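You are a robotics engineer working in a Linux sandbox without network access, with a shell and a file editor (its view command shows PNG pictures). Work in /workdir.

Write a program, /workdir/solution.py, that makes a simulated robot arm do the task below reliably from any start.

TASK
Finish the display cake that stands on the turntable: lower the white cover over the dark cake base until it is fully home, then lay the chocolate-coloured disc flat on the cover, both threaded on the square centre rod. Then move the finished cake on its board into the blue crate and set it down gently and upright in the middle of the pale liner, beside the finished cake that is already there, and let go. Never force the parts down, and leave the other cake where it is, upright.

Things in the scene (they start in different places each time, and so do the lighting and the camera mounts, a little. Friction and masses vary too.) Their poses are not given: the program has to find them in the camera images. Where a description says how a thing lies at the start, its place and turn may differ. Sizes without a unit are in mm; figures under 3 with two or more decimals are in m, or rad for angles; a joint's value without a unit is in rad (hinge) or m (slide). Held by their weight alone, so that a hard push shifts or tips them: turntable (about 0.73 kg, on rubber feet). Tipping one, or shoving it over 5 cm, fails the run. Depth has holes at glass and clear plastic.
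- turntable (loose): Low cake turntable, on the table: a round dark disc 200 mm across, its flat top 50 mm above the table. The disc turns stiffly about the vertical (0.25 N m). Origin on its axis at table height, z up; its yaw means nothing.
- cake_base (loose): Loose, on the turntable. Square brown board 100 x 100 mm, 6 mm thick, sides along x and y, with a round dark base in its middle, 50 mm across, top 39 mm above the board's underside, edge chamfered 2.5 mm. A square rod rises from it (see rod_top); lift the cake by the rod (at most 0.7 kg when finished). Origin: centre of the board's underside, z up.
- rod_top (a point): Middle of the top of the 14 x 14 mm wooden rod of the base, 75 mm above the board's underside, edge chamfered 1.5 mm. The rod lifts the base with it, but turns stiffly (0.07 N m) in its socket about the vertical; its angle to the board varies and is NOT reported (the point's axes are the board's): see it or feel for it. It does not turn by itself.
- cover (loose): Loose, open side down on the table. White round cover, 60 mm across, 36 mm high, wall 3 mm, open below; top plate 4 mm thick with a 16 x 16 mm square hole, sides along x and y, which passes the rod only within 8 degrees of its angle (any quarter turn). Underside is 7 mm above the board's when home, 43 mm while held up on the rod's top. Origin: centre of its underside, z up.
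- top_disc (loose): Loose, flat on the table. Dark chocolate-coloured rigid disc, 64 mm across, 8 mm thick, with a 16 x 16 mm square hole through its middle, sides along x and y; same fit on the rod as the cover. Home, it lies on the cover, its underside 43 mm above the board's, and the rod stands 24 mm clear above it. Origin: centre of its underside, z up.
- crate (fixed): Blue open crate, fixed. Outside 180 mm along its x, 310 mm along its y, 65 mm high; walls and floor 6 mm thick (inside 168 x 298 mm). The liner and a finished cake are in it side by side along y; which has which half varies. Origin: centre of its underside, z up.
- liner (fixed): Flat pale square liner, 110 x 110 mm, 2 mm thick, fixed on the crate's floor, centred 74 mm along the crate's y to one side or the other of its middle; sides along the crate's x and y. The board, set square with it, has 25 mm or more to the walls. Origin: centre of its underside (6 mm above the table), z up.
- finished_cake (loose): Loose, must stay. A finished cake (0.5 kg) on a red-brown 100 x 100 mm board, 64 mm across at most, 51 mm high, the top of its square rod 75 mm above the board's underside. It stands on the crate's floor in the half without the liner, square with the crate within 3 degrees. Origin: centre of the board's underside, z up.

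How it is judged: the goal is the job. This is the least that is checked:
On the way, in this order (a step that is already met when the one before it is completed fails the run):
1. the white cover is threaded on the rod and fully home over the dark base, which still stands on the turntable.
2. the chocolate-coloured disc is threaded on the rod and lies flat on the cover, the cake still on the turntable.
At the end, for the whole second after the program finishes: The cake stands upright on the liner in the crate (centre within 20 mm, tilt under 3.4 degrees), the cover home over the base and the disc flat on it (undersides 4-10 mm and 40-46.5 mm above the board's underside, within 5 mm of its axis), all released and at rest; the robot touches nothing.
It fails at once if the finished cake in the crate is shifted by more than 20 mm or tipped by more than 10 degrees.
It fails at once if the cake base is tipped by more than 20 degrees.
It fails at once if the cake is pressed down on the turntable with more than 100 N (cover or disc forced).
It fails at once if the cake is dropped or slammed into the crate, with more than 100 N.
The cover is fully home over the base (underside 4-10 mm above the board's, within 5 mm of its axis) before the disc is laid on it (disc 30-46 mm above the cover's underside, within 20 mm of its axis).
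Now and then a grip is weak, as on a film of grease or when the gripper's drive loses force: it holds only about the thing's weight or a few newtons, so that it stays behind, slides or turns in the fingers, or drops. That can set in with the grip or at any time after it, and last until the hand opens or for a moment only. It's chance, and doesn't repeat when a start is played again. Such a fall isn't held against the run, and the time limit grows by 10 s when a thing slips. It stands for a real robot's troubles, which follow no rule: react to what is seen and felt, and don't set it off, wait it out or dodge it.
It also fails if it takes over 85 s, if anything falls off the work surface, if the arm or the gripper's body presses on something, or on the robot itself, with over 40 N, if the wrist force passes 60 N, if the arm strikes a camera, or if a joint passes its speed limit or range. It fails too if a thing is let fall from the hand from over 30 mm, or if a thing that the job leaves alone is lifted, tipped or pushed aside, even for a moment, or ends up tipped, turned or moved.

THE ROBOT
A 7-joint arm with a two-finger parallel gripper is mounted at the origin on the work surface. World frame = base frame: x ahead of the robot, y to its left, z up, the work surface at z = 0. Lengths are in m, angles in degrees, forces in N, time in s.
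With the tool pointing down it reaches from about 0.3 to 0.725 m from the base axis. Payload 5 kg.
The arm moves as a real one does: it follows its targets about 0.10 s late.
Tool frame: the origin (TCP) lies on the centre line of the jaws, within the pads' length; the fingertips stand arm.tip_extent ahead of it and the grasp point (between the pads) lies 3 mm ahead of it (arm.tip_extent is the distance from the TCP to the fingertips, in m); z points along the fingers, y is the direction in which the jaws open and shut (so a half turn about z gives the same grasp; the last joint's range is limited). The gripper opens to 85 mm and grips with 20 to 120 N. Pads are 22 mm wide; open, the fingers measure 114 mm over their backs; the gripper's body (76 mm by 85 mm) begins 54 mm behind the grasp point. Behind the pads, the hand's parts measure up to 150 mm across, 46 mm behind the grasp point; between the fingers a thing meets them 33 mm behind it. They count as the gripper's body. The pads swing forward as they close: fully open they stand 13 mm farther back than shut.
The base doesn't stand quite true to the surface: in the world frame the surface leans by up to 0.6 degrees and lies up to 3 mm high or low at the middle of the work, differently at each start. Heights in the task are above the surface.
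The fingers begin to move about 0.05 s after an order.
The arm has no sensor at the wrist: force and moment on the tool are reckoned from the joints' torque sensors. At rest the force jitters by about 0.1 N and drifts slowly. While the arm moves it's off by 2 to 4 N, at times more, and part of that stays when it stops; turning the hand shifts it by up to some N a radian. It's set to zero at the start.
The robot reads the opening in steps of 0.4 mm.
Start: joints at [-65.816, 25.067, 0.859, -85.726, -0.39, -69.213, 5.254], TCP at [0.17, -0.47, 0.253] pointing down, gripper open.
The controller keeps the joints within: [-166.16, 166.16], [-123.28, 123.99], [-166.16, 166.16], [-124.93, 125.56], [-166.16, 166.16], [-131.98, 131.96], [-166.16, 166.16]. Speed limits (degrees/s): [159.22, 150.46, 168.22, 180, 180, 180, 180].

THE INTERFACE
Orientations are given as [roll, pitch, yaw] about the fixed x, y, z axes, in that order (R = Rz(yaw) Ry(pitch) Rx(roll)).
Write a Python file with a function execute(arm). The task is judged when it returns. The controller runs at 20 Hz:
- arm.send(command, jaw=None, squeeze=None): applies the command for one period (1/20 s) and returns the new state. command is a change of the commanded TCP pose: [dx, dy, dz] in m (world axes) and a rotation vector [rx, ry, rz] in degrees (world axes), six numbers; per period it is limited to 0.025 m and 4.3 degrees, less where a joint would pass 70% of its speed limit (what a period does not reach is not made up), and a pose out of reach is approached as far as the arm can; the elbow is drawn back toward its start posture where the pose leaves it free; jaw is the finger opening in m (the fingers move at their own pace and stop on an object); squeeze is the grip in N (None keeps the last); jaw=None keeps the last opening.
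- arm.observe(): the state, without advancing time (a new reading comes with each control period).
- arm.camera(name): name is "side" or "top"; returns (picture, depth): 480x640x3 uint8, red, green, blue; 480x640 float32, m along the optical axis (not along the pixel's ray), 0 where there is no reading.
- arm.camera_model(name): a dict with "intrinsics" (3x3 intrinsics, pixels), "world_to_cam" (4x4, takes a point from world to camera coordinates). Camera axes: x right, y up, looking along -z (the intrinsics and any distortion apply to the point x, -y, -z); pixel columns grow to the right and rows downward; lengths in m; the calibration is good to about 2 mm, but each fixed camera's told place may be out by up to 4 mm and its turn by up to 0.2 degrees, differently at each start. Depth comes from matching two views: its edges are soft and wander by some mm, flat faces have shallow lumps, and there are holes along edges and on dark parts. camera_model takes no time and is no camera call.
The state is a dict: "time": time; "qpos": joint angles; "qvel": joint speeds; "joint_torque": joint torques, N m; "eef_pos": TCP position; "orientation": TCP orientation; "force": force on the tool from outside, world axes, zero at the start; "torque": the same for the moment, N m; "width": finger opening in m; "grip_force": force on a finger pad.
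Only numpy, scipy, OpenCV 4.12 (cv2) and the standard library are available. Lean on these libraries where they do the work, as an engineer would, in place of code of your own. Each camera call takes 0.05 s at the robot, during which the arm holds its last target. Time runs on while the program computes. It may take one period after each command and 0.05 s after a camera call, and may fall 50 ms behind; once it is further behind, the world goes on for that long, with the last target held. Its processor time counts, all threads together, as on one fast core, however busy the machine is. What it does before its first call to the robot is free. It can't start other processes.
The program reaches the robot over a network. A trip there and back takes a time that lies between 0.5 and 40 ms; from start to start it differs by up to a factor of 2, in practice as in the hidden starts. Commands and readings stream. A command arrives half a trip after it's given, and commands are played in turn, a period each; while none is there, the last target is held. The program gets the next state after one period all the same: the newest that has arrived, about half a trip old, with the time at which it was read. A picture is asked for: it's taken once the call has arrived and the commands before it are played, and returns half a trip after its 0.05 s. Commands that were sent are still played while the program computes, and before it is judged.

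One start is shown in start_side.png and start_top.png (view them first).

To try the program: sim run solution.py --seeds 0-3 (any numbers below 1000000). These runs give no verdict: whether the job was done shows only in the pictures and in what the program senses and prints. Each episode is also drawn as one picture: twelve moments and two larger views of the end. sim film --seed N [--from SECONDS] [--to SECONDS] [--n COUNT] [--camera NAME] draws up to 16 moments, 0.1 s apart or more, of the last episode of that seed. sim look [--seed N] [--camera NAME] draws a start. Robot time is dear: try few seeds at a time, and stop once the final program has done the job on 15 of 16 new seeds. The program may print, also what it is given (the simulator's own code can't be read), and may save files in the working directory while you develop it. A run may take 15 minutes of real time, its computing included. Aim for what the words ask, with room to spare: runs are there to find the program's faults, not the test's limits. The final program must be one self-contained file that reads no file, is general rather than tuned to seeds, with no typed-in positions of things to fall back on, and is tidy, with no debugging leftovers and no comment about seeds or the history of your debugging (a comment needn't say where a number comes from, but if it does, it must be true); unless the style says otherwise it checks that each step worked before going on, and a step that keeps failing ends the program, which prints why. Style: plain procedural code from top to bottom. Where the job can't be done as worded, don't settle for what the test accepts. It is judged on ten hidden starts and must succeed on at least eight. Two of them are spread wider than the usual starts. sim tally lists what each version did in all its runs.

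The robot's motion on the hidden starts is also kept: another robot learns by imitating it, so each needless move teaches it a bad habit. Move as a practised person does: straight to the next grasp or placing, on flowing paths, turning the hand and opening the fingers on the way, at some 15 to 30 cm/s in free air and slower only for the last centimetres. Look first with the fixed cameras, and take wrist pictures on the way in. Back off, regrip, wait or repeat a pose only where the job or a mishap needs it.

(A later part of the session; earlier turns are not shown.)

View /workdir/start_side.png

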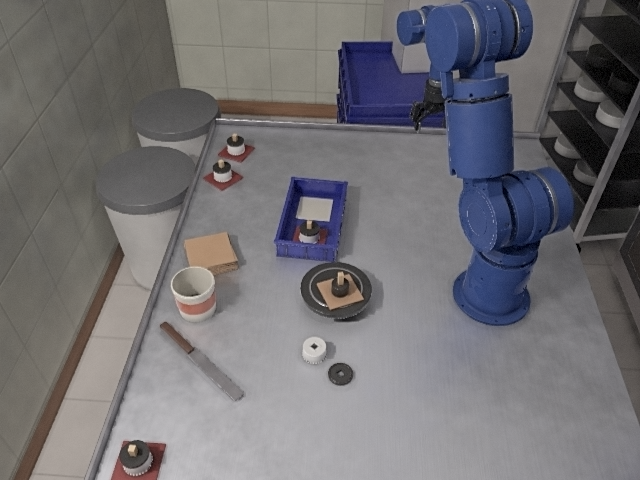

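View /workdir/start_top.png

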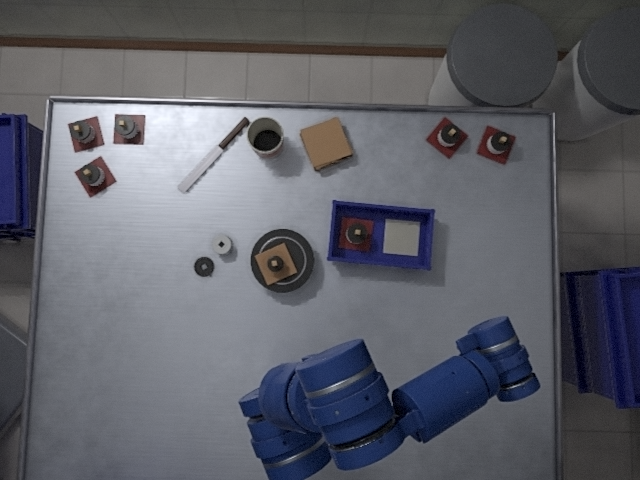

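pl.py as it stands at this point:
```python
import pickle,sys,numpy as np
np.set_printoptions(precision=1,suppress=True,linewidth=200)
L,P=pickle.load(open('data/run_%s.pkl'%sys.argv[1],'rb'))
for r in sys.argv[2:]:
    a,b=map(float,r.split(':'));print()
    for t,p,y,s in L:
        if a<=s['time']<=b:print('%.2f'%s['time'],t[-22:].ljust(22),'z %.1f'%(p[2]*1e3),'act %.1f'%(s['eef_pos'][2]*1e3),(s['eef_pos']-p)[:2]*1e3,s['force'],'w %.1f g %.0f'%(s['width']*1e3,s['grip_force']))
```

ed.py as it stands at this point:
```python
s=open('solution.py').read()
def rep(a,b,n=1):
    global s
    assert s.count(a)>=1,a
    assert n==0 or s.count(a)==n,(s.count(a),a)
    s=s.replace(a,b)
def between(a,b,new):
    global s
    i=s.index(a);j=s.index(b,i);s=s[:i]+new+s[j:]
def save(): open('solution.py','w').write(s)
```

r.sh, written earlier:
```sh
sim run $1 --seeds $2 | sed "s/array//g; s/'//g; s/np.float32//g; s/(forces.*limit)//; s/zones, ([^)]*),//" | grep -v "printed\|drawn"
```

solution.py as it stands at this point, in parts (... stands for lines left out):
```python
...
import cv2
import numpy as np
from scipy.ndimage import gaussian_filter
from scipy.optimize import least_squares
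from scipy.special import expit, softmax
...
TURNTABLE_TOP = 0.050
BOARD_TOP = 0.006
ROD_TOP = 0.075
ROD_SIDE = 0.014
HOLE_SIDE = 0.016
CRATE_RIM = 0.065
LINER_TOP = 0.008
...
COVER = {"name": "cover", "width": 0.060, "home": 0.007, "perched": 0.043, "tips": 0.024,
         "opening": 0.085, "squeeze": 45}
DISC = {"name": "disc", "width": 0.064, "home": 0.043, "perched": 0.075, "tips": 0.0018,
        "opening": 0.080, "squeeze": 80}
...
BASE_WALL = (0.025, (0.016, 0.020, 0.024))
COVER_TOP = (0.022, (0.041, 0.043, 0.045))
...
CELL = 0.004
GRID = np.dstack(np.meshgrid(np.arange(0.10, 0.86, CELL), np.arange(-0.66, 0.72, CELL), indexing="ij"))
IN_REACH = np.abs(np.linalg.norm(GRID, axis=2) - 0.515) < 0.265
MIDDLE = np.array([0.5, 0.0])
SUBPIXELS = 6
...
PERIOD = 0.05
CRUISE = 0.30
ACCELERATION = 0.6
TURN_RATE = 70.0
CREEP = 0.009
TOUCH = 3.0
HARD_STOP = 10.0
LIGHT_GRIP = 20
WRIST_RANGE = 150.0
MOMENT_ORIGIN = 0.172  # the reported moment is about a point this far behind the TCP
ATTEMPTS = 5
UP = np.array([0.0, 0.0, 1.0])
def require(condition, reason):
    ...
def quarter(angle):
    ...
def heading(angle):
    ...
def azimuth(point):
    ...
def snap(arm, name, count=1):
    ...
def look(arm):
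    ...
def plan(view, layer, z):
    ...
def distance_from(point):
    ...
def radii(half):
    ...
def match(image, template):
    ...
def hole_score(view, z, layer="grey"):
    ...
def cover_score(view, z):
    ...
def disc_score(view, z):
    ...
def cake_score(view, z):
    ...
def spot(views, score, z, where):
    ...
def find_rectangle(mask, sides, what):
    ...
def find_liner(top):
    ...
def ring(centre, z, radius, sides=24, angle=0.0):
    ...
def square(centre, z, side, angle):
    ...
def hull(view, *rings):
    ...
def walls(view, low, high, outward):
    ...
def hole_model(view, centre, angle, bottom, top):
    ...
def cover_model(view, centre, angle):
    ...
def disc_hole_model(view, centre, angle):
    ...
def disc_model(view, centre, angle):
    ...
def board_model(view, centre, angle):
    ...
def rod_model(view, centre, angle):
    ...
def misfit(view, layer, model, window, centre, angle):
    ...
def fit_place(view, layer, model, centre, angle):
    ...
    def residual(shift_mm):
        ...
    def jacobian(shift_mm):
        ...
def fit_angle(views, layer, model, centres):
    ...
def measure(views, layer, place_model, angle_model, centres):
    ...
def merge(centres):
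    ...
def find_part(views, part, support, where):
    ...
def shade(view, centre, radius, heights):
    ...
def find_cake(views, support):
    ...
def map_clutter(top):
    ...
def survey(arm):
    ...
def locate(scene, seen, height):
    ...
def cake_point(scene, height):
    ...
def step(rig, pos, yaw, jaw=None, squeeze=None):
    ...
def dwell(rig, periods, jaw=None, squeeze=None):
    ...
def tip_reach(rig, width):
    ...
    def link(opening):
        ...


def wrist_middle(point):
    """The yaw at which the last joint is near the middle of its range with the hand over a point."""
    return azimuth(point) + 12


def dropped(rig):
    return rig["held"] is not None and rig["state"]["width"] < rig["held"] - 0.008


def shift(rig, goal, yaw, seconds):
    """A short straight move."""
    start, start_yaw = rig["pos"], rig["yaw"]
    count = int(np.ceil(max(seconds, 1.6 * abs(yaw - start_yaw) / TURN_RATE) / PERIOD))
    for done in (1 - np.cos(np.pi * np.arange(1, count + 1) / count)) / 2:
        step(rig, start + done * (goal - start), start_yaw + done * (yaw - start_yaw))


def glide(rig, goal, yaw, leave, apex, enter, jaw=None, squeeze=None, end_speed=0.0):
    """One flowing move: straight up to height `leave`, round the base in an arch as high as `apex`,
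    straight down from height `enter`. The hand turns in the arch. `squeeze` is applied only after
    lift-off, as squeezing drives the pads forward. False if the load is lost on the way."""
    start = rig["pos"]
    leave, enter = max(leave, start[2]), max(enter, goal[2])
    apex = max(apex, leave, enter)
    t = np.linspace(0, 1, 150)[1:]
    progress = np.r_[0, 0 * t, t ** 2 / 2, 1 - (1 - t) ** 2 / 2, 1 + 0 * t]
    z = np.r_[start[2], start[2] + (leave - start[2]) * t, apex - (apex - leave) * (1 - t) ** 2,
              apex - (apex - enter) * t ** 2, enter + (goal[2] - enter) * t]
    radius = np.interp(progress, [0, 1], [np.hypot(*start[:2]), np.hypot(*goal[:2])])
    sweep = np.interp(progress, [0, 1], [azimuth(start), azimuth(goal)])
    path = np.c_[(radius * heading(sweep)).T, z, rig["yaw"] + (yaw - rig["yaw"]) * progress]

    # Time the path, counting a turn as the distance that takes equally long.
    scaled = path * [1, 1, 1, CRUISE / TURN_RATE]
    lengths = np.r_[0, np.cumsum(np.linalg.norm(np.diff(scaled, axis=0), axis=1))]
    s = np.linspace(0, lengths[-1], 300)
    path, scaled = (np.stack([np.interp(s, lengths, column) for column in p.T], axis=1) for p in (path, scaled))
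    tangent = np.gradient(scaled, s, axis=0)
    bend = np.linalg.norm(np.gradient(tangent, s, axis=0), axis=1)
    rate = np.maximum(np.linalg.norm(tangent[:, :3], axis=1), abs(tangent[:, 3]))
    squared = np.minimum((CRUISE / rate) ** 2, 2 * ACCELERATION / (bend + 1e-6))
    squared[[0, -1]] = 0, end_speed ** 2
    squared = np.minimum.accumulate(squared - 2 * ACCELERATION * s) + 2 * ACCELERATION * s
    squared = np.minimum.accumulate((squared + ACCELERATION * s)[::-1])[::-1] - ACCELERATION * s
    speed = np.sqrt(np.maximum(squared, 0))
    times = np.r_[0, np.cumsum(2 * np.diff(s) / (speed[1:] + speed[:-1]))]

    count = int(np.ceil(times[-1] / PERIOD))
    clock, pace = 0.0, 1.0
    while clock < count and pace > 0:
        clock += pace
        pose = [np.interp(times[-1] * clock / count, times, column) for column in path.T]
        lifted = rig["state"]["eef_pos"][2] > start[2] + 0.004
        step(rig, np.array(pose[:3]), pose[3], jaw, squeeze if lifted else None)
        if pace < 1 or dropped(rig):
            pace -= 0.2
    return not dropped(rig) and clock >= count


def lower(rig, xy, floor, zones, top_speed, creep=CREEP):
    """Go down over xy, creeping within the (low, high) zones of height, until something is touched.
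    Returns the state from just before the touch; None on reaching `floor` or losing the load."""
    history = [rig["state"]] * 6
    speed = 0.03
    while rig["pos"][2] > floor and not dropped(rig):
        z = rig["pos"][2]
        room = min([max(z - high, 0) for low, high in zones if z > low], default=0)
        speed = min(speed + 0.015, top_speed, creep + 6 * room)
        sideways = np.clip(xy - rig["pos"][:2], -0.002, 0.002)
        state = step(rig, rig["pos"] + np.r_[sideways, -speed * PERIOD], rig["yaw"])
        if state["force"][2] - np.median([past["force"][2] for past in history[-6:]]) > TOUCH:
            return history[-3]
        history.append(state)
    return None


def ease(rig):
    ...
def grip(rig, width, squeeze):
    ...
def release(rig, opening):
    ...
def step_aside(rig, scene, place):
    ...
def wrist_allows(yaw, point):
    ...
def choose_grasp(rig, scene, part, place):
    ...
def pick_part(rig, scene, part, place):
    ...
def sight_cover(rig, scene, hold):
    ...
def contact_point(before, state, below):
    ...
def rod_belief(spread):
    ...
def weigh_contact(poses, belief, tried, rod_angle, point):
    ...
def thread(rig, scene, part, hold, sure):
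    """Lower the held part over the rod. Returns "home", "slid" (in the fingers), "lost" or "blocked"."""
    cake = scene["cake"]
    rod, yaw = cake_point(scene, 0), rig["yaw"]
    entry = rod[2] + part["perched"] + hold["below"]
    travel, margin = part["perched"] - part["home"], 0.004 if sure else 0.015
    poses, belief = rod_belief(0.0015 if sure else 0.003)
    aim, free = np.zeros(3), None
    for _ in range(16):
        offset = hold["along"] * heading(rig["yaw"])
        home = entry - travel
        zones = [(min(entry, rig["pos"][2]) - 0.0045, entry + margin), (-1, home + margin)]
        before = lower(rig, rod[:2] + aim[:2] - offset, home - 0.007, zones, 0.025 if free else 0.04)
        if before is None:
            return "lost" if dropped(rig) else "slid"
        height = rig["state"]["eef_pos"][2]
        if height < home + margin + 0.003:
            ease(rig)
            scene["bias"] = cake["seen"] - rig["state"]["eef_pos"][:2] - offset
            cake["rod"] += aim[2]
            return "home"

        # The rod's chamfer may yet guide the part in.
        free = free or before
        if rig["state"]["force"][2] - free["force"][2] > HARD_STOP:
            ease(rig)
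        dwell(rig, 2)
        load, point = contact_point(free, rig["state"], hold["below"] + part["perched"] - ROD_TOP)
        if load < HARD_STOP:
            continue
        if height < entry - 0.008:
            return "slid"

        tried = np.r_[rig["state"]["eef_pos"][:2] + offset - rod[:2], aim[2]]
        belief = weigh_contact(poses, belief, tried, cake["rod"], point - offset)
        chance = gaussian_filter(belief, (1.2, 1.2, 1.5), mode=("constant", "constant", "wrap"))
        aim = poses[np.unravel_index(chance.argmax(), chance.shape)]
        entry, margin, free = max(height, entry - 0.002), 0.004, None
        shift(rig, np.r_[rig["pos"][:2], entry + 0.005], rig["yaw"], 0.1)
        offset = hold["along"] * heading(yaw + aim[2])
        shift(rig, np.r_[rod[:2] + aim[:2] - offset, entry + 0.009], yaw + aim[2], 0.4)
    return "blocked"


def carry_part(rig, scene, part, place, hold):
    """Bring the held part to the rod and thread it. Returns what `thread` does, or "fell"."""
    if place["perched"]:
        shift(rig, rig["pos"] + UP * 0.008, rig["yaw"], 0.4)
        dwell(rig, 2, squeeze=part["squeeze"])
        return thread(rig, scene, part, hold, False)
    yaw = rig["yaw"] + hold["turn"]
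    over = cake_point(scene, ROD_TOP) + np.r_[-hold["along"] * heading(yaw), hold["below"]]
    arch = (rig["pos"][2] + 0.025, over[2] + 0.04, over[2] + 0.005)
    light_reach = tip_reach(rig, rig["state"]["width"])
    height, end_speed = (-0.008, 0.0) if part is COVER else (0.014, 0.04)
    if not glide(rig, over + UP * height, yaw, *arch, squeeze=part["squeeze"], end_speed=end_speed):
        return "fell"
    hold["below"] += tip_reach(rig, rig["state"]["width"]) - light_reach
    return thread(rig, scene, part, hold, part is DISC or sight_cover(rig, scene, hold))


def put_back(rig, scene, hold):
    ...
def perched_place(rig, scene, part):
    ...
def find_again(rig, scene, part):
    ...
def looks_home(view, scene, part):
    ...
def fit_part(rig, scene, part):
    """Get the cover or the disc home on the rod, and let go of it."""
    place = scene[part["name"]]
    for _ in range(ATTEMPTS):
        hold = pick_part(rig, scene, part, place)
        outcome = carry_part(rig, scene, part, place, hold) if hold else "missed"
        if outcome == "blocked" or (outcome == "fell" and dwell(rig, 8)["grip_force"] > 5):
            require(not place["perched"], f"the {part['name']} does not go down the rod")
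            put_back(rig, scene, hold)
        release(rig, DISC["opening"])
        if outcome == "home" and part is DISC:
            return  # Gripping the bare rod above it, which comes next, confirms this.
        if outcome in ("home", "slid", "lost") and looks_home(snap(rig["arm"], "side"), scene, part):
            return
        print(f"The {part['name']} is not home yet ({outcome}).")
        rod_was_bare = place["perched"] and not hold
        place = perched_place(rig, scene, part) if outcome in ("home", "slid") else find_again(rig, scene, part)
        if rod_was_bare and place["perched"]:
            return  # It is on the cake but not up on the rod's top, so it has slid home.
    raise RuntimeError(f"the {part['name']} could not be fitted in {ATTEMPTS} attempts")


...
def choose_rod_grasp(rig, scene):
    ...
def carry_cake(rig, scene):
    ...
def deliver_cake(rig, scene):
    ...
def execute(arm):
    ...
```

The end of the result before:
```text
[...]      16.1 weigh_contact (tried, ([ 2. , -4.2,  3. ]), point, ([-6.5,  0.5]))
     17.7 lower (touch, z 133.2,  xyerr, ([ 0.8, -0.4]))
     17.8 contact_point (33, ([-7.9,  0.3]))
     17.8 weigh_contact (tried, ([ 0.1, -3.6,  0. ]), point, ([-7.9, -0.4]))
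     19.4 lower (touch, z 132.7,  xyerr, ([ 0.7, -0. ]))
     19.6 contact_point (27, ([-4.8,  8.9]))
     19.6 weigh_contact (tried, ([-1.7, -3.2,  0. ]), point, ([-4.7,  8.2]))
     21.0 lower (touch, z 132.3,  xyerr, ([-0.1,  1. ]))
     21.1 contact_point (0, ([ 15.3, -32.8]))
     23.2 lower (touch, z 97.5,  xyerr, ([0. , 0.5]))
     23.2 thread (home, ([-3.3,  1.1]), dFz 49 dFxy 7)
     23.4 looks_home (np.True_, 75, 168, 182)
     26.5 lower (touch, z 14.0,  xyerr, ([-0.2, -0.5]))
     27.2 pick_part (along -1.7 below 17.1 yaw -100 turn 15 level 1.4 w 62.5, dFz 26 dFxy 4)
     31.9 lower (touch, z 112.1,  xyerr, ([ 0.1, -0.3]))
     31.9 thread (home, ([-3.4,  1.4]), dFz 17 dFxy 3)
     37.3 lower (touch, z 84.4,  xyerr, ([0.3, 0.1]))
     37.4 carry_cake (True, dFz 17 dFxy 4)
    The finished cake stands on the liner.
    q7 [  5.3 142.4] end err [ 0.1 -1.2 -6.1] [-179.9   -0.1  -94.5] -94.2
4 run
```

```bash
cd /workdir; python3 pl.py 664_143 14.0:16.5;  python3 pl.py 611_11 24.0:25.2
```

```text

14.03 thread/lower           z 132.0 act 133.7 [0.1 0.3] [ 0.6 -0.1  1.8] w 59.3 g 3
14.07 thread/lower           z 131.5 act 133.0 [-0.   0.4] [ 0.3 -0.1  2. ] w 59.3 g 3
14.12 thread/lower           z 131.1 act 132.9 [0.  0.5] [-1.4 -0.  16.5] w 58.2 g 46
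14.18 thread/ease            z 133.9 act 132.9 [0.1 0.5] [-2.3 -0.2 15.5] w 58.2 g 46
14.22 thread/dwell           z 133.9 act 132.9 [0.1 0.4] [-2.1 -0.2 15.3] w 58.2 g 46
14.28 thread/dwell           z 133.9 act 132.8 [0.1 0.5] [-2.1 -0.2 15.3] w 58.2 g 46
14.32 thread/shift           z 136.3 act 132.9 [0.1 0.5] [-2.1 -0.2 15.2] w 58.2 g 46
14.38 thread/shift           z 138.7 act 132.9 [0.1 0.5] [-2.2 -0.2 15.2] w 58.2 g 46
14.43 thread/shift           z 138.9 act 132.9 [0.2 0.5] [-2.7  1.  14.7] w 58.2 g 46
14.47 thread/shift           z 139.3 act 132.9 [-0.2  0.5] [ 1.6  2.8 12.4] w 58.2 g 46
14.53 thread/shift           z 140.0 act 132.9 [-0.4  0.4] [ 1.1  2.3 11.3] w 58.2 g 46
14.57 thread/shift           z 140.7 act 133.0 [-0.7  0. ] [ 0.4  1.1 10. ] w 58.2 g 46
14.62 thread/shift           z 141.5 act 133.0 [-0.9 -0.3] [ 0.3  2.8 10.2] w 58.2 g 46
14.68 thread/shift           z 142.1 act 132.9 [-1.  -0.2] [ 0.5  3.5 11.8] w 58.2 g 46
14.72 thread/shift           z 142.6 act 133.1 [-1.  -0.3] [0.3 2.4 6.3] w 58.2 g 47
14.78 thread/shift           z 142.7 act 133.4 [-1.2 -0.5] [-0.3  1.4 -0.7] w 58.2 g 48
14.82 thread/lower           z 140.8 act 134.0 [-1.6 -0.9] [-0.5  1.2 -1.1] w 58.2 g 48
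14.88 thread/lower           z 139.4 act 134.8 [-1.5 -1.2] [ 0.1  0.9 -1.1] w 58.2 g 48
14.93 thread/lower           z 138.4 act 135.5 [-1.3 -1.1] [-0.3  0.9 -1.1] w 58.2 g 48
14.97 thread/lower           z 137.8 act 136.0 [-1.1 -1.1] [-0.5  1.  -1.2] w 58.2 g 48
15.03 thread/lower           z 137.3 act 136.3 [-1.1 -1.1] [-0.4  1.  -1.4] w 58.2 g 48
15.07 thread/lower           z 136.9 act 136.5 [-1.  -1.1] [-0.4  1.1 -1.3] w 58.2 g 48
15.12 thread/lower           z 136.4 act 136.6 [-1.  -1.1] [-0.4  1.  -1.5] w 58.2 g 48
15.18 thread/lower           z 136.0 act 136.7 [-0.9 -1.1] [-0.4  1.  -1.5] w 58.2 g 48
15.22 thread/lower           z 135.5 act 136.7 [-1.  -1.1] [-0.7  1.  -1.5] w 58.2 g 48
15.28 thread/lower           z 135.1 act 136.6 [-0.2 -0.8] [-0.4  1.2 -1.4] w 58.2 g 48
15.32 thread/lower           z 134.6 act 136.7 [ 0.5 -0.6] [-0.4  1.  -1.5] w 58.2 g 48
15.38 thread/lower           z 134.2 act 136.6 [ 0.9 -0.4] [-0.8  1.  -1.3] w 58.2 g 48
15.43 thread/lower           z 133.7 act 136.6 [ 1.2 -0.3] [-0.4  1.  -1.6] w 58.2 g 48
15.47 thread/lower           z 133.3 act 136.2 [ 1.2 -0.2] [-0.3  0.9 -1.7] w 58.2 g 48
15.53 thread/lower           z 132.8 act 135.8 [ 1.  -0.1] [-0.5  0.8 -1.4] w 58.2 g 48
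15.57 thread/lower           z 132.4 act 135.3 [ 0.9 -0.1] [-0.6  0.5 -1.5] w 58.2 g 48
15.62 thread/lower           z 131.9 act 135.1 [0.8 0.1] [-0.5  0.7 -1.6] w 58.2 g 48
15.68 thread/lower           z 131.5 act 134.8 [0.9 0.1] [-0.4  0.6 -1.6] w 58.2 g 48
15.72 thread/lower           z 131.0 act 134.7 [1.  0.2] [-0.5  0.7 -1.5] w 58.2 g 48
15.78 thread/lower           z 130.6 act 134.5 [1.1 0.3] [-0.4  0.8 -1.6] w 58.2 g 48
15.82 thread/lower           z 130.1 act 134.4 [ 1.3 -0.1] [-0.3  0.6 -1.6] w 58.2 g 48
15.88 thread/lower           z 129.7 act 134.2 [ 1.4 -0.7] [-0.4  0.3 -1.7] w 58.2 g 48
15.93 thread/lower           z 129.2 act 134.1 [ 1.5 -1.4] [-0.6  0.1 -1.6] w 58.2 g 48
15.97 thread/lower           z 128.0 act 134.0 [ 1.7 -1.8] [-0.9  0.  -1.1] w 58.2 g 48
16.02 thread/lower           z 126.1 act 133.2 [ 1.8 -2.1] [-1.8  0.2  7.6] w 58.2 g 49
16.07 thread/dwell           z 126.1 act 132.4 [ 1.9 -1.9] [-5.1  0.3 37. ] w 58.2 g 52
16.12 thread/dwell           z 126.1 act 132.0 [ 2.  -1.8] [-7.   0.4 49.8] w 58.2 g 53
16.18 thread/shift           z 132.2 act 132.0 [ 2.  -1.9] [-7.5  0.4 48.6] w 58.2 g 53
16.23 thread/shift           z 138.2 act 132.0 [ 2.  -1.7] [-7.2 -0.2 48.3] w 58.2 g 53
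16.27 thread/shift           z 138.4 act 132.2 [ 1.8 -1.9] [-2.7  1.7 36.4] w 58.2 g 52
16.32 thread/shift           z 138.8 act 132.8 [ 1.6 -2.1] [ 1.9  2.5 12.9] w 58.2 g 50
16.38 thread/shift           z 139.5 act 133.2 [ 1.2 -2.3] [1.  0.5 3.8] w 58.2 g 49
16.43 thread/shift           z 140.2 act 133.2 [ 0.5 -2.1] [ 1.1 -0.   3.8] w 58.2 g 49
16.48 thread/shift           z 141.0 act 133.1 [ 0.1 -1.7] [ 1.5 -0.1  5.3] w 58.2 g 49

24.03 carry_cake/glide       z 154.1 act 173.4 [7.7 9.5] [-0.5  0.9 -6.1] w 12.2 g 78
24.08 carry_cake/glide       z 148.4 act 170.4 [6.6 6.1] [-0.6  0.6 -4.8] w 12.2 g 78
24.13 carry_cake/glide       z 141.5 act 166.5 [5.4 1.7] [ 0.2 -0.4 -3.8] w 12.2 g 78
24.18 carry_cake/glide       z 134.3 act 160.5 [ 5.  -1.1] [0.8 0.1 1.8] w 16.9 g 0
24.23 carry_cake/glide       z 127.8 act 152.3 [ 4.9 -1.2] [1.5 0.9 1.7] w 21.6 g 0
24.28 carry_cake/glide       z 122.0 act 142.7 [ 3.9 -0.5] [ 0.3 -0.5  0.1] w 22.0 g 0
24.33 carry_cake/glide       z 117.0 act 133.4 [ 1.9 -0.2] [ 0.2 -0.1  0.1] w 22.0 g 0
24.38 carry_cake/glide       z 112.7 act 125.2 [-0.2 -0.4] [ 0.2 -0.  -0.3] w 17.3 g 0
24.43 carry_cake/glide       z 109.2 act 118.5 [-1.4 -0.8] [ 0.  -0.1 -0.1] w 9.8 g 0
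24.48 carry_cake/glide       z 106.4 act 113.4 [-1.8 -1.1] [-0.   0.1 -0.5] w 2.4 g 0
24.53 carry_cake/glide       z 104.7 act 109.7 [-1.7 -1.1] [ 0.8 -1.9  8.4] w 0.0 g 3
24.58 carry_cake/glide       z 103.8 act 107.7 [-1.  -1.4] [-5.9  7.9 48.6] w -0.0 g 24
24.63 carry_cake/glide       z 103.2 act 107.3 [-1.2 -1.2] [-5.1 10.3 60.5] w -0.0 g 30
24.68 carry_cake/glide       z 102.9 act 107.4 [-1.1 -1.4] [-7.1 13.6 57.2] w -0.0 g 29
24.73 release/dwell          z 102.9 act 107.4 [-0.9 -1.8] [-6.4 11.1 53. ] w -0.0 g 27
24.78 release/dwell          z 102.9 act 107.5 [-0.6 -2.3] [-4.4  8.8 50.2] w 1.6 g 25
24.83 release/dwell          z 102.9 act 107.6 [-0.6 -2.7] [-2.9  9.2 48.5] w 1.6 g 24
24.88 release/dwell          z 102.9 act 107.6 [-0.6 -2.8] [-1.4  9.9 46.8] w 1.6 g 23
24.93 release/dwell          z 102.9 act 107.6 [-0.6 -2.7] [-2.3  7.5 46.4] w 1.6 g 23
24.98 release/dwell          z 102.9 act 107.6 [-0.6 -2.6] [-1.5  7.2 49.5] w 1.6 g 25
25.03 release/dwell          z 102.9 act 107.4 [-0.8 -2.5] [-0.5  7.8 56.7] w 1.6 g 28
25.08 release/dwell          z 102.9 act 107.3 [-0.8 -2.5] [ 0.3  7.9 60.2] w 1.6 g 30
25.13 release/dwell          z 102.9 act 107.2 [-0.9 -2.4] [ 0.6  7.2 60.5] w 1.6 g 30
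```

```bash
cd /workdir; python3 - <<'E'
import ed
from ed import rep,between,save
between('def dropped(','def shift(','''def dropped(rig):
    """Whether the load has left the fingers. For the heavy cake the pads' force tells this soonest."""
    if rig["held"] is None:
        return False
    state = rig["state"]
    return state["width"] < rig["held"] - 0.008 or (rig["held"] == ROD_SIDE and state["grip_force"] < 1)


''')
between('    count = int(np.ceil(times[-1] / PERIOD))','def lower(','''    for clock in np.linspace(0, times[-1], int(np.ceil(times[-1] / PERIOD)) + 1)[1:]:
        pose, previous = np.array([np.interp(clock, times, column) for column in path.T]), rig["pos"]
        lifted = rig["state"]["eef_pos"][2] > start[2] + 0.004
        step(rig, pose[:3], pose[3], jaw, squeeze if lifted else None)
        if dropped(rig):
            # Brake, and stay above whatever fell.
            stride, height = rig["pos"] - previous, max(rig["pos"][2], rig["state"]["eef_pos"][2] + 0.005)
            for share in (0.8, 0.6, 0.4, 0.2):
                step(rig, np.r_[(rig["pos"] + share * stride)[:2], min(height, rig["pos"][2] + 0.02)], rig["yaw"])
            return False
    return True


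''')
rep('''        z = rig["pos"][2]
        room = min([max(z - high, 0) for low, high in zones if z > low], default=0)
''','''        room = min([max(rig["pos"][2] - high, 0) for low, high in zones if rig["state"]["eef_pos"][2] > low])
''')
rep('''    """Go down over xy, creeping within the (low, high) zones of height, until something is touched.
    Returns''','''    """Go down over xy until something is touched, creeping within the (low, high) zones of height.
    Returns''')
rep('(min(entry, rig["pos"][2]) - 0.0045, entry + margin)','(min(entry, rig["state"]["eef_pos"][2]) - 0.003, entry + margin)')
rep('''if rig["state"]["force"][2] - free["force"][2] > HARD_STOP:''','''if rig["state"]["force"][2] - free["force"][2] > HARD_STOP or height - rig["pos"][2] > 0.0025:''')
rep('entry + 0.005], rig["yaw"], 0.1)','entry + 0.012], rig["yaw"], 0.2)')
rep('entry + 0.009], yaw + aim[2], 0.4)','entry + 0.012], yaw + aim[2], 0.3)')
rep('''dwell(rig, 8)["grip_force"] > 5)''','''dwell(rig, 6)["width"] > part["width"] - 0.017)''')
rep('rig["pos"] + UP * 0.008, rig["yaw"], 0.4)','rig["pos"] + UP * 0.016, rig["yaw"], 0.4)')
rep('for _ in range(16):','for _ in range(14):')
save()
E
cat solution.py wrap.py fault.py > devf.py; sh r.sh devf.py 2,8,10
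```

```text
seed 2: ran (29.12 s, 1.63 s of it while the program computed)
  peaks : {wrist_N: 16.89, joint_speed: 0.32}
      0.0 survey (611_11, ([4.5, 5.1]))
      6.2 pick_part (along -0.3 below 42.0 yaw -95 turn 16 level 0.0 w 59.0, dFz 18 dFxy 2)
      8.5 sight_cover (True, ([3.4, 0.4]), along 1.1)
     11.4 lower (touch, z 100.0,  xyerr, ([ 0. , -0.3]))
     11.5 thread (home, ([3.3, 0.8]), dFz 18 dFxy 2)
     11.6 looks_home (np.True_, 44, 181, 183)
     15.2 lower (touch, z 12.8,  xyerr, ([-0.5, -1. ]))
     15.9 pick_part (along -0.3 below 17.7 yaw -75 turn -3 level 0.3 w 62.5, dFz 17 dFxy 3)
     20.9 lower (touch, z 111.7,  xyerr, ([ 0.1, -0.1]))
     20.9 thread (home, ([3.1, 0.8]), dFz 16 dFxy 4)
    INJECT dropcake
     24.9 carry_cake (False, dFz 8 dFxy 3)
    The cake slipped out of the fingers.
    The finished cake stands on the liner.
    q7 [-52.4 126.6] end err [ 1.9 -0.9  1.1] [-180.     0.   -13.7] -13.7
seed 8: ran (76.76 s, 1.53 s of it while the program computed)
  peaks : {wrist_N: 32.33, joint_speed: 0.38}
      0.0 survey (477_19, ([-6. , -3.4]))
      5.2 pick_part (along -0.6 below 42.1 yaw -100 turn 25 level 0.0 w 59.0, dFz 16 dFxy 4)
      7.5 sight_cover (True, ([-3.3, -0.8]), along -2.0)
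    INJECT offs2 cover (-1, 2, -30)
      9.6 lower (touch, z 134.0,  xyerr, ([ 0.2, -0.5]))
      9.7 contact_point (12, ([-0.4, -2. ]))
      9.7 weigh_contact (tried, ([ 0.4, -0.6,  0. ]), point, ([-0.9, -4. ]))
     11.1 lower (touch, z 135.1,  xyerr, ([-0.1, -1.8]))
     11.2 contact_point (13, ([2.1, 2.8]))
     11.2 weigh_contact (tried, ([-0.8, -2.9, -3. ]), point, ([1.5, 0.9]))
     12.6 lower (touch, z 134.6,  xyerr, ([ 0.2, -0.2]))
     12.7 contact_point (14, ([-11.9,   8.2]))
     12.7 weigh_contact (tried, ([ 0.3, -1.9,  3. ]), point, ([-12.3,   6.2]))
     14.2 lower (touch, z 134.0,  xyerr, ([-0. , -0.4]))
     14.3 contact_point (16, ([-2.1,  4.2]))
     14.3 weigh_contact (tried, ([-1.5, -0.3, -3. ]), point, ([-2.7,  2.3]))
     15.7 lower (touch, z 134.6,  xyerr, ([ 0.2, -0.1]))
     15.8 contact_point (13, ([-7.5,  2.9]))
     15.8 weigh_contact (tried, ([-2.1, -0.1,  0. ]), point, ([-8.,  1.]))
     17.2 lower (touch, z 134.4,  xyerr, ([-0. , -1.1]))
     17.3 contact_point (11, ([-3.2, -4.7]))
     17.3 weigh_contact (tried, ([-3.2, -0.3, -3. ]), point, ([-3.8, -6.6]))
     18.6 lower (touch, z 135.0,  xyerr, ([ 0.3, -1.8]))
     18.8 contact_point (16, ([-4.4,  9.2]))
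     18.8 weigh_contact (tried, ([-2. , -3.3,  6. ]), point, ([-4.7,  7.2]))
     20.2 lower (touch, z 134.7,  xyerr, ([ 0.3, -0.3]))
     20.3 contact_point (14, ([-11.8,  15.1]))
     20.3 weigh_contact (tried, ([-2.9, -1.9,  6. ]), point, ([-12.1,  13.1]))
     21.6 lower (touch, z 135.2,  xyerr, ([0.1, 0. ]))
     21.8 contact_point (13, ([-0.1,  0.9]))
     21.8 weigh_contact (tried, ([-3. ,  1.6, -3. ]), point, ([-0.7, -1. ]))
     23.2 lower (touch, z 134.9,  xyerr, ([ 0.2, -0.3]))
     23.3 contact_point (12, ([-13.6,  -3.9]))
     23.3 weigh_contact (tried, ([-3.8,  0.4, -3. ]), point, ([-14.2,  -5.8]))
     24.8 lower (touch, z 134.3,  xyerr, ([ 0. , -0.9]))
     24.9 contact_point (12, ([-3.3,  3.5]))
     24.9 weigh_contact (tried, ([-4.9, -0.2, -6. ]), point, ([-4.1,  1.6]))
     26.4 lower (touch, z 134.6,  xyerr, ([ 0.5, -1.1]))
     26.4 contact_point (15, ([-13.8,   7.1]))
     26.4 weigh_contact (tried, ([-4.3, -1.8,  9. ]), point, ([-14. ,   5.1]))
     27.9 lower (touch, z 135.1,  xyerr, ([ 0.1, -0.1]))
     27.9 contact_point (13, ([-0.9, -1.7]))
     27.9 weigh_contact (tried, ([-5.4,  1.5, -6. ]), point, ([-1.6, -3.6]))
     29.4 lower (touch, z 134.6,  xyerr, ([0.4, 0.1]))
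     29.5 contact_point (11, ([-10.5,   3.1]))
     29.5 weigh_contact (tried, ([-5.2, -0.3,  0. ]), point, ([-11. ,   1.1]))
     30.0 thread (blocked, ([-2.3, -2.8]), dFz 16 dFxy 3)
     34.9 lower (touch, z 42.0,  xyerr, ([ 0.1, -0.3]))
    The cover is not home yet (blocked).
     42.6 pick_part (along -0.6 below 41.8 yaw -90 turn -8 level 0.0 w 59.0, dFz 15 dFxy 2)
    The cover is not home yet (fell).
     50.9 pick_part (along -0.5 below 41.9 yaw -90 turn -3 level 0.0 w 59.0, dFz 13 dFxy 2)
     53.1 sight_cover (True, ([-3.2, -2.8]), along -0.2)
     54.5 lower (touch, z 133.8,  xyerr, ([ 0. , -0.3]))
     54.6 contact_point (13, ([-3.8,  3.2]))
     54.6 weigh_contact (tried, ([ 0. , -0.3,  0. ]), point, ([-3.8,  2.9]))
     56.0 lower (touch, z 133.9,  xyerr, ([ 0. , -0.7]))
     56.1 contact_point (13, ([-11.7,  -0.9]))
     56.1 weigh_contact (tried, ([-1.5,  0.4,  0. ]), point, ([-11.7,  -1.1]))
     57.5 lower (touch, z 133.8,  xyerr, ([0.4, 0.6]))
     57.6 contact_point (9, ([-4.6,  5.4]))
     59.7 lower (touch, z 99.0,  xyerr, ([ 0. , -0.5]))
     59.7 thread (home, ([-0. , -2.3]), dFz 36 dFxy 5)
     59.9 looks_home (np.True_, 34, 70, 97)
     63.2 lower (touch, z 9.3,  xyerr, ([-0.2, -0.5]))
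     64.0 pick_part (along -0.4 below 17.8 yaw -45 turn -47 level 0.2 w 62.5, dFz 14 dFxy 6)
    INJECT offs2 disc (-3, 4, 10)
     67.5 lower (touch, z 143.2,  xyerr, ([ 0.2, -0.3]))
     67.7 contact_point (3, ([ 16.6, -32.2]))
     67.8 lower (touch, z 142.3,  xyerr, ([ 0.7, -0.6]))
     67.8 contact_point (8, ([  8.5, -18.7]))
     69.8 lower (touch, z 111.6,  xyerr, ([ 0.1, -0.5]))
     69.8 thread (home, ([ 2.8, -5.7]), dFz 28 dFxy 5)
     74.7 lower (touch, z 85.9,  xyerr, ([ 0.1, -0.3]))
     74.7 carry_cake (True, dFz 30 dFxy 3)
    The finished cake stands on the liner.
    q7 [  5.3 139. ] end err [-0.2  0.7 -7. ] [-179.9    0.1  -55.6] -55.7
seed 10: ran (31.35 s, 0.57 s of it while the program computed)
  peaks : {wrist_N: 16.69, joint_speed: 0.27}
      0.0 survey (664_143, ([-3.9,  5.1]))
      5.3 pick_part (along -0.7 below 41.9 yaw -60 turn -29 level 0.0 w 59.0, dFz 14 dFxy 2)
      7.3 sight_cover (True, ([-2.5,  0.1]), along 0.5)
    INJECT loosecover cover (3.5, 0, 0)
     11.3 lower (touch, z 95.1,  xyerr, ([0.1, 0. ]))
     11.3 thread (home, ([-6.1,  0.4]), dFz 6 dFxy 2)
     11.5 looks_home (np.False_, 75, 70, 178)
    The cover is not home yet (home).
     12.4 pick_part (along -0.7 below 42.6 yaw -89 turn 0 level 0.0 w 59.7, dFz 7 dFxy 3)
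     14.6 lower (touch, z 136.4,  xyerr, ([-0.1,  1. ]))
     14.7 contact_point (10, ([-5.5, -7.6]))
     14.7 weigh_contact (tried, ([0. , 1.1, 0. ]), point, ([-5.5, -8.3]))
     16.1 lower (touch, z 136.6,  xyerr, ([ 0.7, -1.7]))
     16.2 contact_point (9, ([10.4, -9.5]))
     16.4 lower (touch, z 136.0,  xyerr, ([ 1.4, -2.1]))
     16.5 contact_point (17, ([ -1.7, -12.4]))
     16.5 weigh_contact (tried, ([ 0.6, -3.6,  3. ]), point, ([ -1.6, -13.2]))
     17.9 lower (touch, z 136.3,  xyerr, ([ 0.1, -0.4]))
     18.0 contact_point (12, ([-5.,  4.]))
     18.0 weigh_contact (tried, ([-2.2, -2.8,  0. ]), point, ([-5. ,  3.3]))
     19.4 lower (touch, z 136.9,  xyerr, ([-0.1,  0.3]))
     19.5 contact_point (9, ([-14.8,  -2.7]))
     19.6 lower (touch, z 136.1,  xyerr, ([0. , 0.4]))
     19.8 contact_point (13, ([-12.3,  -1. ]))
     19.8 weigh_contact (tried, ([-2.4, -0.4, -3. ]), point, ([-12.3,  -1.8]))
     21.2 lower (touch, z 136.3,  xyerr, ([0.1, 0.1]))
     21.3 contact_point (11, ([-2.4, -4. ]))
     21.3 weigh_contact (tried, ([-4.6, -0.8, -3. ]), point, ([-2.4, -4.7]))
     22.7 lower (touch, z 136.5,  xyerr, ([ 0.7, -2.1]))
     22.8 contact_point (9, ([10.3, -7.7]))
     23.0 lower (touch, z 136.0,  xyerr, ([ 1.1, -1.9]))
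     23.1 contact_point (14, ([10.2, -9.1]))
     23.1 weigh_contact (tried, ([-3.7, -4.4,  0. ]), point, ([10.2, -9.8]))
     24.5 lower (touch, z 136.3,  xyerr, ([ 0.4, -0.8]))
     24.6 contact_point (11, ([-10.9, -12.8]))
     24.6 weigh_contact (tried, ([-4.2, -3.3,  3. ]), point, ([-10.8, -13.5]))
     26.1 lower (touch, z 136.0,  xyerr, ([ 0.2, -0. ]))
     26.3 contact_point (17, ([-4.7, -1.1]))
     26.3 weigh_contact (tried, ([-6.1, -3.2, -3. ]), point, ([-4.7, -1.8]))
     27.6 lower (touch, z 136.4,  xyerr, ([-0. ,  0.8]))
     27.7 contact_point (9, ([-21.3,  10. ]))
     27.9 lower (touch, z 136.1,  xyerr, ([ 0.6, -0.2]))
     28.0 contact_point (13, ([-17.5,   4.5]))
     28.0 weigh_contact (tried, ([-6.6, -5. ,  0. ]), point, ([-17.5,   3.8]))
     29.4 lower (touch, z 136.4,  xyerr, ([ 0.1, -0.5]))
     29.5 contact_point (13, ([-5. ,  1.4]))
     29.5 weigh_contact (tried, ([-7.8, -3.6, -6. ]), point, ([-5.1,  0.7]))
     30.0 thread (blocked, ([-6.1,  0.4]), dFz 17 dFxy 4)
    Stopped: the cover does not go down the rod.
    q7 [  5.3 114.9] end err [ 0.4  3.6 -2.6] [180.    0.1 -90.3] -88.5
3 run
```

```bash
cd /workdir; cat > a2.py <<'E'
import pickle,sys,numpy as np
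np.set_printoptions(precision=1,suppress=True,linewidth=200)
L,P=pickle.load(open('data/run_477_19.pkl','rb'))
S=[l for l in L if l[0].endswith('lower') and l[3]['force'][2]<1.5]
F=np.array([l[3]['force'] for l in S]);T=np.array([l[3]['torque'] for l in S])
dF,dT=np.diff(F,axis=0),np.diff(T,axis=0);k=abs(dF).max(1)<1.5
B=np.linalg.lstsq(dF[k],dT[k],rcond=None)[0];print(B*1000,(dT[k]-dF[k]@B).std(0)*1000)
for t,p,y,s in L:
    if 9.2<s['time']<12.9 or 19.9<s['time']<20.5:
        M=s['torque']+np.cross([0,0,.172],s['force']);print('%.2f'%s['time'],t[-12:].ljust(12),'z %.1f %.1f'%(p[2]*1e3,s['eef_pos'][2]*1e3),s['force'],M*1000,'%.1f'%s['orientation'][2])
E
python3 a2.py
```

```text
[[  0.3 -37.6 -36.8]
 [ 24.4  -0.7  43.8]
 [ 24.6 -26.6   2.1]] [19.7 18.8 14.5]
9.25 thread/lower z 135.6 137.3 [-0.6  3.  -0.9] [-502.9 -102.2  220.4] -104.7
9.30 thread/lower z 135.1 136.7 [-0.5  3.2 -0.8] [-535.2  -78.8  233.2] -104.6
9.35 thread/lower z 134.7 136.2 [-0.6  3.2 -0.8] [-535.5 -111.5  244.2] -104.6
9.40 thread/lower z 134.2 135.7 [-0.4  3.1 -0.8] [-531.4  -79.9  237.3] -104.6
9.45 thread/lower z 133.8 135.2 [-1.   3.3 -0.5] [-560.2 -186.6  271. ] -104.6
9.50 thread/lower z 133.3 134.8 [-1.2  3.   0.3] [-605.6 -210.   296.2] -104.6
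9.55 thread/lower z 132.9 134.4 [-1.2  2.9  1.9] [-673.2 -181.9  313.7] -104.6
9.60 thread/lower z 132.4 134.0 [-1.2  2.6  5.1] [-652.5 -135.2  311. ] -104.6
9.65 thread/dwell z 132.4 133.7 [-1.9  2.6  9.2] [-641.3 -169.1  323.2] -104.6
9.70 thread/dwell z 132.4 133.5 [-2.1  2.5 11. ] [-592.2 -171.   306.2] -104.6
9.75 thread/shift z 134.4 133.4 [-1.8  2.6 10.2] [-619.8 -135.4  315.3] -104.6
9.80 thread/shift z 139.2 133.4 [-2.3  2.7 10.4] [-585.5 -129.1  304.1] -104.6
9.85 thread/shift z 144.1 133.4 [-2.5  3.3  9.7] [-597.  -110.8  313.7] -104.6
9.90 thread/shift z 146.0 133.9 [ 0.7  3.2 -0.9] [-569.5  -90.   269.8] -104.7
9.95 thread/shift z 146.0 135.6 [-1.6  3.4 -1.8] [-613.7 -150.   284.8] -104.7
10.00 thread/shift z 146.0 138.3 [-1.8  3.1 -1.8] [-577.1 -207.5  299.5] -104.7
10.05 thread/shift z 146.0 141.1 [-1.9  3.  -1.3] [-544.6 -284.4  297.3] -105.0
10.10 thread/shift z 146.0 143.2 [-2.2  3.3 -0.7] [-572.  -376.1  359.3] -105.4
10.15 thread/shift z 146.0 144.4 [-2.2  2.7 -1.1] [-488.2 -342.7  309.9] -106.0
10.20 thread/shift z 146.0 144.9 [-2.1  2.8 -0.8] [-482.  -366.   315.6] -106.5
10.25 thread/lower z 144.0 144.9 [-2.2  3.1 -0.9] [-514.  -363.6  305.7] -106.8
10.30 thread/lower z 142.0 145.0 [-1.9  2.8 -1.1] [-472.2 -312.3  280.6] -107.1
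10.35 thread/lower z 140.4 145.1 [-1.8  2.6 -1.1] [-453.  -288.5  280.7] -107.3
10.40 thread/lower z 139.2 145.1 [-2.4  2.4 -1.1] [-438.2 -340.7  276.3] -107.4
10.45 thread/lower z 138.4 145.2 [-2.   2.4 -0.7] [-409.7 -332.7  275.7] -107.5
10.50 thread/lower z 137.9 144.9 [-1.2  2.7 -0.7] [-454.6 -242.9  277.9] -107.5
10.55 thread/lower z 137.4 143.8 [-1.3  2.5 -0.7] [-420.7 -239.9  248.7] -107.5
10.60 thread/lower z 137.0 142.2 [-1.2  2.7 -0.5] [-443.8 -225.   247.9] -107.6
10.65 thread/lower z 136.5 140.6 [-1.3  2.7 -0. ] [-411.4 -279.2  252.2] -107.6
10.70 thread/lower z 136.1 139.3 [-1.3  2.6 -0.5] [-419.9 -258.9  240.1] -107.6
10.75 thread/lower z 135.6 138.2 [-0.8  2.5 -0.4] [-397.8 -164.5  215.2] -107.6
10.80 thread/lower z 135.2 137.5 [-0.8  2.7 -0.5] [-440.9 -171.5  236.9] -107.7
10.85 thread/lower z 134.7 136.9 [-0.7  2.3 -0.4] [-360.8 -149.6  199. ] -107.7
10.90 thread/lower z 134.3 136.4 [-0.5  2.3 -0.7] [-365.  -111.2  174.1] -107.7
10.95 thread/lower z 133.8 136.0 [-0.6  2.2 -0.3] [-349.5 -133.9  185.4] -107.7
11.00 thread/lower z 133.4 135.5 [-0.7  2.9  0.4] [-432.2 -173.   231.2] -107.8
11.05 thread/lower z 132.9 135.1 [-1.   3.2  4.8] [-304.  -200.6  223.8] -107.9
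11.10 thread/dwell z 132.9 134.6 [-1.6  1.5  9.6] [-304.3 -120.3  228.8] -107.9
11.15 thread/dwell z 132.9 134.3 [-2.1 -0.9 12.8] [-361.1 -122.1  247.3] -107.9
11.20 thread/shift z 135.0 134.2 [-2.  -0.3 12.7] [-398.5 -123.3  270.2] -107.9
11.25 thread/shift z 140.0 134.1 [-2.   0.  12.4] [-387.3 -100.1  263.1] -107.9
11.30 thread/shift z 145.0 134.1 [-1.6  0.3 11.7] [-393.2  -61.   274.1] -107.9
11.35 thread/shift z 147.1 134.7 [ 1.1  2.7 -0.4] [-481.3 -132.5  232.5] -108.0
11.40 thread/shift z 147.1 136.5 [-1.3  2.7 -2.5] [-523.7  -68.6  217.7] -107.9
11.45 thread/shift z 147.1 139.4 [-1.8  3.1 -2.1] [-607.7 -185.9  280.1] -107.8
11.50 thread/shift z 147.1 142.2 [-0.9  2.7 -2. ] [-539.3  -73.3  248.4] -107.3
11.55 thread/shift z 147.1 144.3 [-0.9  1.6 -2. ] [-358.5  -48.9  170.4] -106.1
11.60 thread/shift z 147.1 145.4 [-0.6  1.8 -1.7] [-391.8  -25.1  160.1] -104.8
11.65 thread/shift z 147.1 146.0 [-0.3  1.6 -2. ] [-340.8   10.4  139.3] -103.6
11.70 thread/lower z 145.1 146.2 [-0.6  1.7 -1.6] [-337.   -54.2  150.1] -102.7
11.75 thread/lower z 143.1 146.1 [-0.6  1.8 -1.7] [-339.   -63.7  153.4] -102.1
11.80 thread/lower z 141.4 146.1 [-0.7  1.6 -1.6] [-303.7  -80.1  127.4] -101.9
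11.85 thread/lower z 140.2 146.0 [-0.5  1.8 -1.2] [-326.5  -71.4  144.6] -101.8
11.90 thread/lower z 139.4 145.6 [-0.9  1.6 -1.3] [-314.2 -102.7  147.3] -101.7
11.95 thread/lower z 138.9 144.8 [-0.4  1.2 -1.3] [-242.5  -39.7  106. ] -101.7
12.00 thread/lower z 138.4 143.6 [-0.8  1.4 -1.2] [-255.4 -115.2  126.9] -101.7
12.05 thread/lower z 138.0 142.3 [-0.9  1.3 -1.4] [-245.9 -108.4  134.4] -101.7
12.10 thread/lower z 137.5 141.0 [-1.4  1.2 -1.5] [-243.  -194.5  153.1] -101.7
12.15 thread/lower z 137.1 139.9 [-1.6  1.2 -1.3] [-222.7 -243.1  156.4] -101.7
12.20 thread/lower z 136.6 138.9 [-1.   1.4 -1.2] [-262.4 -166.1  148.1] -101.7
12.25 thread/lower z 136.2 138.1 [-0.7  1.4 -1. ] [-245.4 -111.1  138.3] -101.6
12.30 thread/lower z 135.7 137.4 [-0.9  1.6 -0.9] [-287.9 -154.4  147.1] -101.6
12.35 thread/lower z 135.3 136.9 [-0.8  1.6 -0.6] [-253.1 -161.8  138.3] -101.6
12.40 thread/lower z 134.8 136.4 [-0.6  1.4 -0.7] [-227.1 -123.   129.8] -101.6
12.45 thread/lower z 134.4 136.0 [-0.9  1.3 -0.5] [-219.1 -167.1  142.2] -101.6
12.50 thread/lower z 133.9 135.5 [-0.7  1.4 -0.5] [-211.6 -124.1  132.8] -101.6
12.55 thread/lower z 133.5 135.1 [-1.   1.5  2. ] [-205.5 -131.1  138.3] -101.6
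12.60 thread/lower z 133.0 134.6 [-1.5  1.5  6.1] [-154.4  -82.5  127.6] -101.6
12.65 thread/dwell z 133.0 134.3 [-2.3  1.8 10.9] [-119.6  -65.5  141.8] -101.6
12.70 thread/dwell z 133.0 134.1 [-2.4  2.  13.5] [-97.8  15.4 127.9] -101.6
12.75 thread/shift z 135.0 134.0 [-2.4  2.  13.3] [-93.4   1.7 126.4] -101.6
12.80 thread/shift z 139.8 134.0 [-2.3  2.  12.7] [-102.8   17.8  139.5] -101.6
12.85 thread/shift z 144.6 134.0 [-1.9  2.1 12.4] [-113.7   38.4  133.8] -101.6
19.95 thread/lower z 135.3 137.1 [-1.5  2.7 -1.1] [-479.7 -252.3  261.8] -98.6
20.00 thread/lower z 134.8 136.6 [-1.7  2.8 -1.3] [-500.5 -255.4  274.4] -98.6
20.05 thread/lower z 134.4 136.1 [-2.   2.8 -1.4] [-514.3 -310.3  294.2] -98.6
20.10 thread/lower z 133.9 135.7 [-1.9  2.7 -1.1] [-473.5 -320.7  283.7] -98.6
20.15 thread/lower z 133.5 135.1 [-1.9  2.6  0.5] [-447.6 -293.6  279. ] -98.6
20.20 thread/lower z 133.0 134.7 [-2.3  2.9  4.6] [-383.8 -263.3  281.2] -98.6
20.25 thread/dwell z 133.0 134.3 [-2.6  3.2  9.2] [-352.7 -153.6  260.5] -98.6
20.30 thread/dwell z 133.0 134.1 [-3.   3.4 12.2] [-302.7 -139.8  259.7] -98.6
20.35 thread/shift z 135.0 134.0 [-2.9  3.5 12.2] [-288.5 -171.9  270.4] -98.6
20.40 thread/shift z 139.9 134.0 [-2.6  3.4 11.3] [-262.6 -185.8  245.2] -98.6
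20.45 thread/shift z 144.7 134.0 [-2.1  3.6 10.7] [-293.9 -163.2  258.5] -98.6
```

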